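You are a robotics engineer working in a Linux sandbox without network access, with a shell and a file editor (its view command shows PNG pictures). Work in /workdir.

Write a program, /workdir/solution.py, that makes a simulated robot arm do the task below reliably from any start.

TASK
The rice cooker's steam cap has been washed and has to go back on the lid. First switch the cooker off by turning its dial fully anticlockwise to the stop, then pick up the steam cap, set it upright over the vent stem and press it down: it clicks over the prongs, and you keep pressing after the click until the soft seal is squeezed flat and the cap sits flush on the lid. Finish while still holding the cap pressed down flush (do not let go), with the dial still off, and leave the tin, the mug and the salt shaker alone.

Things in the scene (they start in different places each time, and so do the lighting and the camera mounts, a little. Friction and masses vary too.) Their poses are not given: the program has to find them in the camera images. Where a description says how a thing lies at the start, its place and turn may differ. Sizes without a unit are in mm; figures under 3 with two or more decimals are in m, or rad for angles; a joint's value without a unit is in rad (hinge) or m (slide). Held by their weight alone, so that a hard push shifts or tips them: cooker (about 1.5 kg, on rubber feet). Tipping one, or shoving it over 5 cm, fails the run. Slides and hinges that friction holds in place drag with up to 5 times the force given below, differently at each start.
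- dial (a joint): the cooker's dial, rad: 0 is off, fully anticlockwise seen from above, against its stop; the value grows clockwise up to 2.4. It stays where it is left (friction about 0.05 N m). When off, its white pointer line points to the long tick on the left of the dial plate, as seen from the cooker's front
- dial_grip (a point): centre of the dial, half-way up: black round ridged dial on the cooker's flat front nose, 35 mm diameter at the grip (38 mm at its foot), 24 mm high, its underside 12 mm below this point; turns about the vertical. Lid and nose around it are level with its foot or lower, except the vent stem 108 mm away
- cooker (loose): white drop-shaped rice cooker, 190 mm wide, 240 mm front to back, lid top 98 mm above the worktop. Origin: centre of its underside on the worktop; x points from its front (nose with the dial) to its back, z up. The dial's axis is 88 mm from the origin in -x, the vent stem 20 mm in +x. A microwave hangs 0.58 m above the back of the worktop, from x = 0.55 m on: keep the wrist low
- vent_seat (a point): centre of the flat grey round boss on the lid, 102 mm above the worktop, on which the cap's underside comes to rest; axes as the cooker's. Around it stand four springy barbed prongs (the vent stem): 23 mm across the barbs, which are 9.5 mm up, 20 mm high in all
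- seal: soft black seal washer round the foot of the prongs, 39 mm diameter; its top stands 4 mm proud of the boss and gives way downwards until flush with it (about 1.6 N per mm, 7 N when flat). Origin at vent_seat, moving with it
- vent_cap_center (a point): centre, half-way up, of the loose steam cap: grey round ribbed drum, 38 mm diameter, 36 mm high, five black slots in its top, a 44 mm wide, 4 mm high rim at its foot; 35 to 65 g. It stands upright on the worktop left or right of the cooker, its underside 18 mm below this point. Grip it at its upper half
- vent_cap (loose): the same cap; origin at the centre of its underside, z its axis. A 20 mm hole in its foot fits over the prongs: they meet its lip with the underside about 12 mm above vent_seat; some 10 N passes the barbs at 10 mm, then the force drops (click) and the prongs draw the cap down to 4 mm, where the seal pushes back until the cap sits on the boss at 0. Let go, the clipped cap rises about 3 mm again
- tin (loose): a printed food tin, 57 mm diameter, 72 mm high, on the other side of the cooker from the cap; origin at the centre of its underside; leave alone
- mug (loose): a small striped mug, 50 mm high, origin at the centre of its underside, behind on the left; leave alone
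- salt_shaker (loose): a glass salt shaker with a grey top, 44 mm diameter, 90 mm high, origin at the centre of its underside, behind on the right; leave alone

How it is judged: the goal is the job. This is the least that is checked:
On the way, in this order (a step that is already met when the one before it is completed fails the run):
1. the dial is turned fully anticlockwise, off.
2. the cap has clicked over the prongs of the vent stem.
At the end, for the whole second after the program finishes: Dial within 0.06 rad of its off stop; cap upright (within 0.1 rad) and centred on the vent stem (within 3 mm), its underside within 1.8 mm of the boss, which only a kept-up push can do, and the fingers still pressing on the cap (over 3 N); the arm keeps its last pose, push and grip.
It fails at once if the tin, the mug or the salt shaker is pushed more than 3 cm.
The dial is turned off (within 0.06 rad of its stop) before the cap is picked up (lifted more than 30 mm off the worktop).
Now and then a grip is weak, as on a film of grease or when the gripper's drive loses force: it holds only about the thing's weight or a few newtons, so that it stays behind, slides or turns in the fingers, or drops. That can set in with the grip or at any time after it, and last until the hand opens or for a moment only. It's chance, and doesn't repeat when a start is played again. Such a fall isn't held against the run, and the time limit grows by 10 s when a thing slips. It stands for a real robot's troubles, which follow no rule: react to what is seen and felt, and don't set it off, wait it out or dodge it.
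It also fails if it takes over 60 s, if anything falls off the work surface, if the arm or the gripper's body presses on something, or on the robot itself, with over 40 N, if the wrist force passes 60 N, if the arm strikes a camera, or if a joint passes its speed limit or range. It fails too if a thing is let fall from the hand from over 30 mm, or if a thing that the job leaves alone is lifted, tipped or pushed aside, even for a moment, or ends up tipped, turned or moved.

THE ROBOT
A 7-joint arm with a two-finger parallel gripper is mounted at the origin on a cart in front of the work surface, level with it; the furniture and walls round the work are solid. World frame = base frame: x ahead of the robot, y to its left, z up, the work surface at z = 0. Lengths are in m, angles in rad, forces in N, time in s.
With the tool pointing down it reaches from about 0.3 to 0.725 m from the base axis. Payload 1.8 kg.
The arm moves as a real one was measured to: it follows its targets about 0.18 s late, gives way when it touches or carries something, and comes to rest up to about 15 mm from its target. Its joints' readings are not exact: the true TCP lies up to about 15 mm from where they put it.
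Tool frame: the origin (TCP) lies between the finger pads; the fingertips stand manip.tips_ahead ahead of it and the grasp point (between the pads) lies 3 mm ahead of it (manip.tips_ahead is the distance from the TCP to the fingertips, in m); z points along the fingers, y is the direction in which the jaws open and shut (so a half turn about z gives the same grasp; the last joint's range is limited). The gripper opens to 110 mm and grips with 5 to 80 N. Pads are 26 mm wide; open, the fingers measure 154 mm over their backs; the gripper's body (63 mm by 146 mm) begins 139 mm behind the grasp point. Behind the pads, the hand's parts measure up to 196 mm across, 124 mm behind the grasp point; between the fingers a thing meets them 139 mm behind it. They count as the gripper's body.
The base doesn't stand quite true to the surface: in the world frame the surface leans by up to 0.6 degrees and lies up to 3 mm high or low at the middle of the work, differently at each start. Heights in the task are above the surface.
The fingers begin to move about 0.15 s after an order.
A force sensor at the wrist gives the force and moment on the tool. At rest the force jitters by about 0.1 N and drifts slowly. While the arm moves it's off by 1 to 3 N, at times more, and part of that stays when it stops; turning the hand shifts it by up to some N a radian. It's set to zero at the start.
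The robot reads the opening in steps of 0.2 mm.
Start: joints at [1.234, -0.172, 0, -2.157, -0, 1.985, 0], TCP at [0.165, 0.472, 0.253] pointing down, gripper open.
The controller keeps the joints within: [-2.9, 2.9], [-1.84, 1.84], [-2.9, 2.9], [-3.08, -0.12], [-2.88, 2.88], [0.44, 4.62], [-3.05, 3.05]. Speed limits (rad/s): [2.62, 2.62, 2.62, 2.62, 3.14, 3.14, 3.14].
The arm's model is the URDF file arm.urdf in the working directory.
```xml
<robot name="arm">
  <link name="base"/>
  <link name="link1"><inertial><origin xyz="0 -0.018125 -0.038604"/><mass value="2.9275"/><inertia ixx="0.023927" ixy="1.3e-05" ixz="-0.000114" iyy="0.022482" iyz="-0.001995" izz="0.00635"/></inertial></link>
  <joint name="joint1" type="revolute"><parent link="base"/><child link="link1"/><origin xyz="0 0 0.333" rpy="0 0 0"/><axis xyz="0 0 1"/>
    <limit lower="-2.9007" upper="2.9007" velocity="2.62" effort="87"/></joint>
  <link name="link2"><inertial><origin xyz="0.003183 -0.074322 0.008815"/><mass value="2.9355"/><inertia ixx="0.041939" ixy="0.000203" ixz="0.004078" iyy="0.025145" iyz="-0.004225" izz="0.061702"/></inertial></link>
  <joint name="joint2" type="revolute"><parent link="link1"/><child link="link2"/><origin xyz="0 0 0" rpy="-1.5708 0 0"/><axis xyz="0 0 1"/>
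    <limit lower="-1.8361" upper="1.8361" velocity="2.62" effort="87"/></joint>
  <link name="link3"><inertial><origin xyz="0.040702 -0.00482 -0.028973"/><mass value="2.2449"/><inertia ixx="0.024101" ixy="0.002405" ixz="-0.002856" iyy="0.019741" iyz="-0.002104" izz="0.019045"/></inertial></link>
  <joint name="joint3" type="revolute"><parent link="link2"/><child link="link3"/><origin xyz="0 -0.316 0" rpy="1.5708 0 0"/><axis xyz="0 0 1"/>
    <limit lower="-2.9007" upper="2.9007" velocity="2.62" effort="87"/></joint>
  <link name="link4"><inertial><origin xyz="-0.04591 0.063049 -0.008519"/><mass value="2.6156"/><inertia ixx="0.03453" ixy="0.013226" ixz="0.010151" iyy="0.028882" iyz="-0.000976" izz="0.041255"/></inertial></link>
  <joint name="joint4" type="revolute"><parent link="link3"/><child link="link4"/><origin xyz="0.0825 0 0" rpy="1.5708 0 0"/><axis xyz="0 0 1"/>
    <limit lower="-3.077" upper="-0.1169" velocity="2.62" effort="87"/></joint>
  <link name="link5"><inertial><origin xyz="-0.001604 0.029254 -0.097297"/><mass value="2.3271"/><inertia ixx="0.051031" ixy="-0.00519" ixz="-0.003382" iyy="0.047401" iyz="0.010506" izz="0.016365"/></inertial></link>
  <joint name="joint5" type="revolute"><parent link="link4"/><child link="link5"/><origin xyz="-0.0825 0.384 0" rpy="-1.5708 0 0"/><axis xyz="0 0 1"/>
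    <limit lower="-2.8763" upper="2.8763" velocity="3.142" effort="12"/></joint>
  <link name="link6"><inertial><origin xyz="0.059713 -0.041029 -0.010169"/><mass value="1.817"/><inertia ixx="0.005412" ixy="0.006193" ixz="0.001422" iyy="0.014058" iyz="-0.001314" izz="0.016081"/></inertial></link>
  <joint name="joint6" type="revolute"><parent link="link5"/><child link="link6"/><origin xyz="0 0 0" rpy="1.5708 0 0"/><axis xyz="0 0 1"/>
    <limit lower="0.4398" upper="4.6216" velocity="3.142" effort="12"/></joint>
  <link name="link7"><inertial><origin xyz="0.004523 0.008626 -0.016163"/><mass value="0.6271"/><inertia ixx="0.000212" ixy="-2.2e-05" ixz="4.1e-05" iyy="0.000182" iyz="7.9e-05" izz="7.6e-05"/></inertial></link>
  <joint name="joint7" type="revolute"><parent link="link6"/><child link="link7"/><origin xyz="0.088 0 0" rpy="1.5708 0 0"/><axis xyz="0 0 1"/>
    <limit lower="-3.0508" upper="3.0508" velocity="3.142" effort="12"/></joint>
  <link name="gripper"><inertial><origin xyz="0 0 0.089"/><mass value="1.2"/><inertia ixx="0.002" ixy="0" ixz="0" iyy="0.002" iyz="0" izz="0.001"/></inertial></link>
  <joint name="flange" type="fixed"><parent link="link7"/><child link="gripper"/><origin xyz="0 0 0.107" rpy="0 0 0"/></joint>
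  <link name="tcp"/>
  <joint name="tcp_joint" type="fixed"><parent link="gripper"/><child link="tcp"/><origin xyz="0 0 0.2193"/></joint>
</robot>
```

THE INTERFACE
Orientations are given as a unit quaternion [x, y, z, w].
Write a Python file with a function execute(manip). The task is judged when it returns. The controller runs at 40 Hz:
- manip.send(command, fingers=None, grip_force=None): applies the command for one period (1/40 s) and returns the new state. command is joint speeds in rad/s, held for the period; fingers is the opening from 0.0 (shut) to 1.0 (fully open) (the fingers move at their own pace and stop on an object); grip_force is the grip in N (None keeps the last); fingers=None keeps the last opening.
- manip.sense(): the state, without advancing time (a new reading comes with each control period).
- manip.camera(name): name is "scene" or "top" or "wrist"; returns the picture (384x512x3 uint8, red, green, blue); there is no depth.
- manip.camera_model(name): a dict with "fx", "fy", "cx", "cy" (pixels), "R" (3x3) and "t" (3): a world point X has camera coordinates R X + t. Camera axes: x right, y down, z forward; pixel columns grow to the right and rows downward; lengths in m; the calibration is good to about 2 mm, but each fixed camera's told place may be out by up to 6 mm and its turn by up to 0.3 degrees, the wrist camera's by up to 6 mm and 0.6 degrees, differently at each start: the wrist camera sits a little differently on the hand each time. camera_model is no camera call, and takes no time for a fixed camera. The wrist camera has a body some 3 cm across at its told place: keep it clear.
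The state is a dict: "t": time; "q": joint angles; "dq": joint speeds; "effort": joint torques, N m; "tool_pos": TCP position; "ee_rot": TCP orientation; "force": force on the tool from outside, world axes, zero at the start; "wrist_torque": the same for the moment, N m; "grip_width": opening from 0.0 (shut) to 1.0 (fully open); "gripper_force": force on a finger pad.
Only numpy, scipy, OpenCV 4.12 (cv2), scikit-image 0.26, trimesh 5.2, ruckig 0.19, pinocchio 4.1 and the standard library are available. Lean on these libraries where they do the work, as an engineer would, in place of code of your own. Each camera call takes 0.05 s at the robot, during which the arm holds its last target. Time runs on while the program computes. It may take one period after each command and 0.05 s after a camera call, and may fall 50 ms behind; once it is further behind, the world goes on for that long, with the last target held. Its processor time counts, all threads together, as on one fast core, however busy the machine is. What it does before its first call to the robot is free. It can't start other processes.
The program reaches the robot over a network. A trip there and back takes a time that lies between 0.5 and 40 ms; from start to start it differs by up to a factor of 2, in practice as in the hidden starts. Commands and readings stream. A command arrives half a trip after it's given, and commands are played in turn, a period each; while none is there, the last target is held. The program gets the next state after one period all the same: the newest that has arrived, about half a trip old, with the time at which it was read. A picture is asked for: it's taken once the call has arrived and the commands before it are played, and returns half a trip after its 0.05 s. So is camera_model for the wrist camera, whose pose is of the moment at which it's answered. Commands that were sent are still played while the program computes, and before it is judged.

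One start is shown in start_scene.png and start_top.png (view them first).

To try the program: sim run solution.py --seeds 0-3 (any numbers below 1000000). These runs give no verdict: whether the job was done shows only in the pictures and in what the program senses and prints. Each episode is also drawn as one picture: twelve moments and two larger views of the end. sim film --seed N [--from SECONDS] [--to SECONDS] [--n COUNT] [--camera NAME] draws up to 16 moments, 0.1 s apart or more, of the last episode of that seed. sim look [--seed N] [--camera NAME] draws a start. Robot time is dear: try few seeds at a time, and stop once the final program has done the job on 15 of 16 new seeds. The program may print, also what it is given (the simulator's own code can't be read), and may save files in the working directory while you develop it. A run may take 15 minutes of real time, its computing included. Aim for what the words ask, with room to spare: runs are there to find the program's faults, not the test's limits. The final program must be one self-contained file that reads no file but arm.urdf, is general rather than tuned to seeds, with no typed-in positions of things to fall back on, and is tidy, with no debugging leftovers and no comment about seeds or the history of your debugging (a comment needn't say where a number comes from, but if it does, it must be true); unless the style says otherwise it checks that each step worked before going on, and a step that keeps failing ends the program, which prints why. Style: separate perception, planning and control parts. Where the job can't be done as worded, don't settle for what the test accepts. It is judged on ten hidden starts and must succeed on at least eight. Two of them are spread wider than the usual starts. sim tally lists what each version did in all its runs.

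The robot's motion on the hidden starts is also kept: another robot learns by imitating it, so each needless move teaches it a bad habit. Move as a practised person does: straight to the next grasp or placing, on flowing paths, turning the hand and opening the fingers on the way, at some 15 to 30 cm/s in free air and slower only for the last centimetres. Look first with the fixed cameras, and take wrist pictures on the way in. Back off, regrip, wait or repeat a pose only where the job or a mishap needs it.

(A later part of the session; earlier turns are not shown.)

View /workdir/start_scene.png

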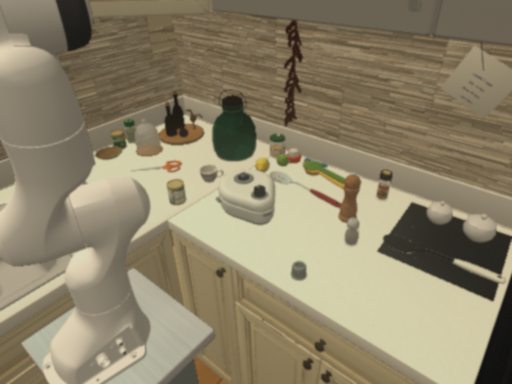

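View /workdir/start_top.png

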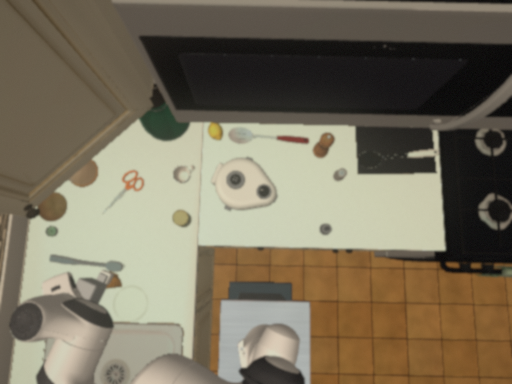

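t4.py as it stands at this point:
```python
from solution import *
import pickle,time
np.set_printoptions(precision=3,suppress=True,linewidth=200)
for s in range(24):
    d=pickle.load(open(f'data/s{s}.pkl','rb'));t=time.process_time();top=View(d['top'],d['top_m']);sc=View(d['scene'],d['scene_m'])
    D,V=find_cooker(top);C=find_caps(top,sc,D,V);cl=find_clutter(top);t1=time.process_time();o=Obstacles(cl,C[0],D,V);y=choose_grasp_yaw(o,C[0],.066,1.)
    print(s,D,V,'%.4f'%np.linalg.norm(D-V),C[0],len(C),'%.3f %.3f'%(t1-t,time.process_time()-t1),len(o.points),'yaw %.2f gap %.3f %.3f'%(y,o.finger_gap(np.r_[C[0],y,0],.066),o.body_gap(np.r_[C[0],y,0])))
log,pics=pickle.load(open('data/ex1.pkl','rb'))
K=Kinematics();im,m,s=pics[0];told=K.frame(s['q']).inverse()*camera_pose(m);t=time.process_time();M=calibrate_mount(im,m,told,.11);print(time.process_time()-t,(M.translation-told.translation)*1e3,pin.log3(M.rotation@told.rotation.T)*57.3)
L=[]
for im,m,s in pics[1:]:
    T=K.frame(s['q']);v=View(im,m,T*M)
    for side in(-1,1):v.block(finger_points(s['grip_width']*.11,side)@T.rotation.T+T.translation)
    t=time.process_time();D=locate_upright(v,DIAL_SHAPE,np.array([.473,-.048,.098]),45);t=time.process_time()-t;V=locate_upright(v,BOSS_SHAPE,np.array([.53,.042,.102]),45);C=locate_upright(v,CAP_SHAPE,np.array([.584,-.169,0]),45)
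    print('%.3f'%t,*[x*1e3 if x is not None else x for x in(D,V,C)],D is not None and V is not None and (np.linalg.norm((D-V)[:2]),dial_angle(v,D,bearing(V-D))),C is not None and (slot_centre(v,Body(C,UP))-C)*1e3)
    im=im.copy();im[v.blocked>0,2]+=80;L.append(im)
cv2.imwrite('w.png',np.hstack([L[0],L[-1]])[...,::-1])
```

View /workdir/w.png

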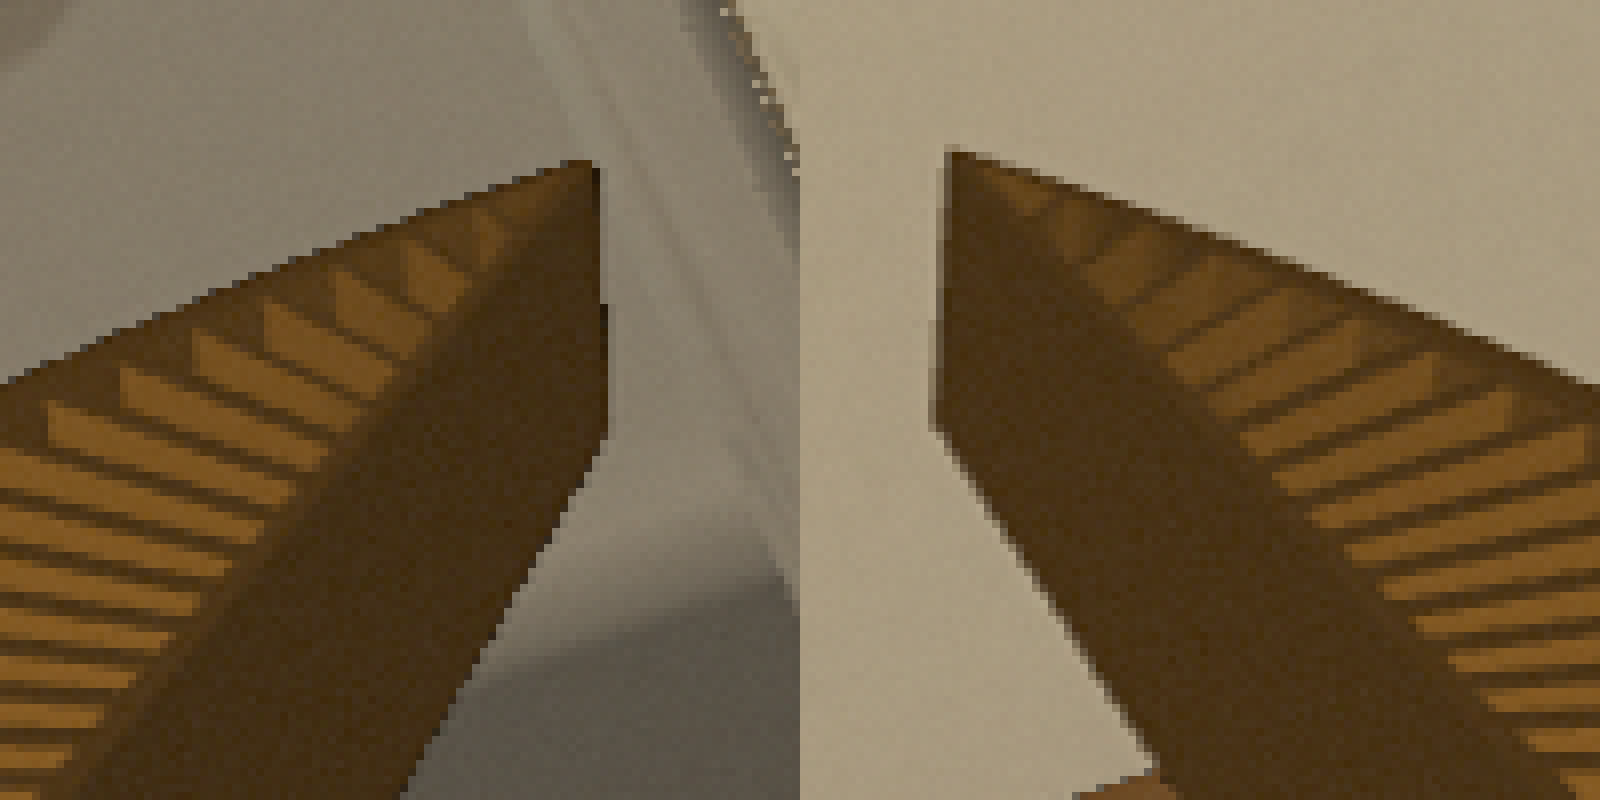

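```bash
cd /workdir; sed -i 's/for s in range(24)/for s in range(0)/; s/C is not None and (slot_centre(v,Body(C,UP))-C)\*1e3/C is not None and slot_centre(v,Body(C,UP)) is not None and (slot_centre(v,Body(C,UP))-C)*1e3/' t4.py; python t4.py
```

View /workdir/w.png

```text
0.01668832000000009 [ 4.047 -3.218  4.149] [-0.399  0.044  0.199]
0.013 [476.924 -59.512 104.622] [531.45   33.118 108.012] [ 592.373 -180.991   -0.446] (np.float64(0.10748631138607914), np.float64(0.619887936337493)) [ 0.065 -0.311 36.   ]
0.013 [477.305 -56.963 104.115] [531.411  35.094 107.96 ] [ 593.466 -176.712    0.722] (np.float64(0.1067795164425088), np.float64(0.6094282271470124)) [ 0.182 -0.083 36.   ]
0.010 [477.414 -55.825 104.182] [531.163  35.624 109.243] [ 593.544 -174.908    3.675] (np.float64(0.10607558465421937), np.float64(0.602920269425854)) False
0.014 [477.515 -56.783 104.858] [531.34   36.719 106.842] [ 594.056 -179.038    0.421] (np.float64(0.10788794288151453), np.float64(0.6167096987292557)) [ 0.186 -0.393 36.   ]
0.012 None [536.664  35.452 109.24 ] [ 597.075 -181.874    1.24 ] False [-0.431 -0.712 36.   ]
0.014 None [536.979  35.053 109.373] [ 596.995 -182.631    1.029] False [-0.165 -0.727 36.   ]
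0.014 None [527.21   28.261 107.135] [ 584.807 -180.869    2.613] False [-0.556  0.262 36.   ]
0.009 None None [ 585.557 -177.855    3.04 ] False [-0.594  0.16  36.   ]
0.010 None None [ 585.771 -177.348    3.382] False [-0.842 -2.571 36.   ]
```

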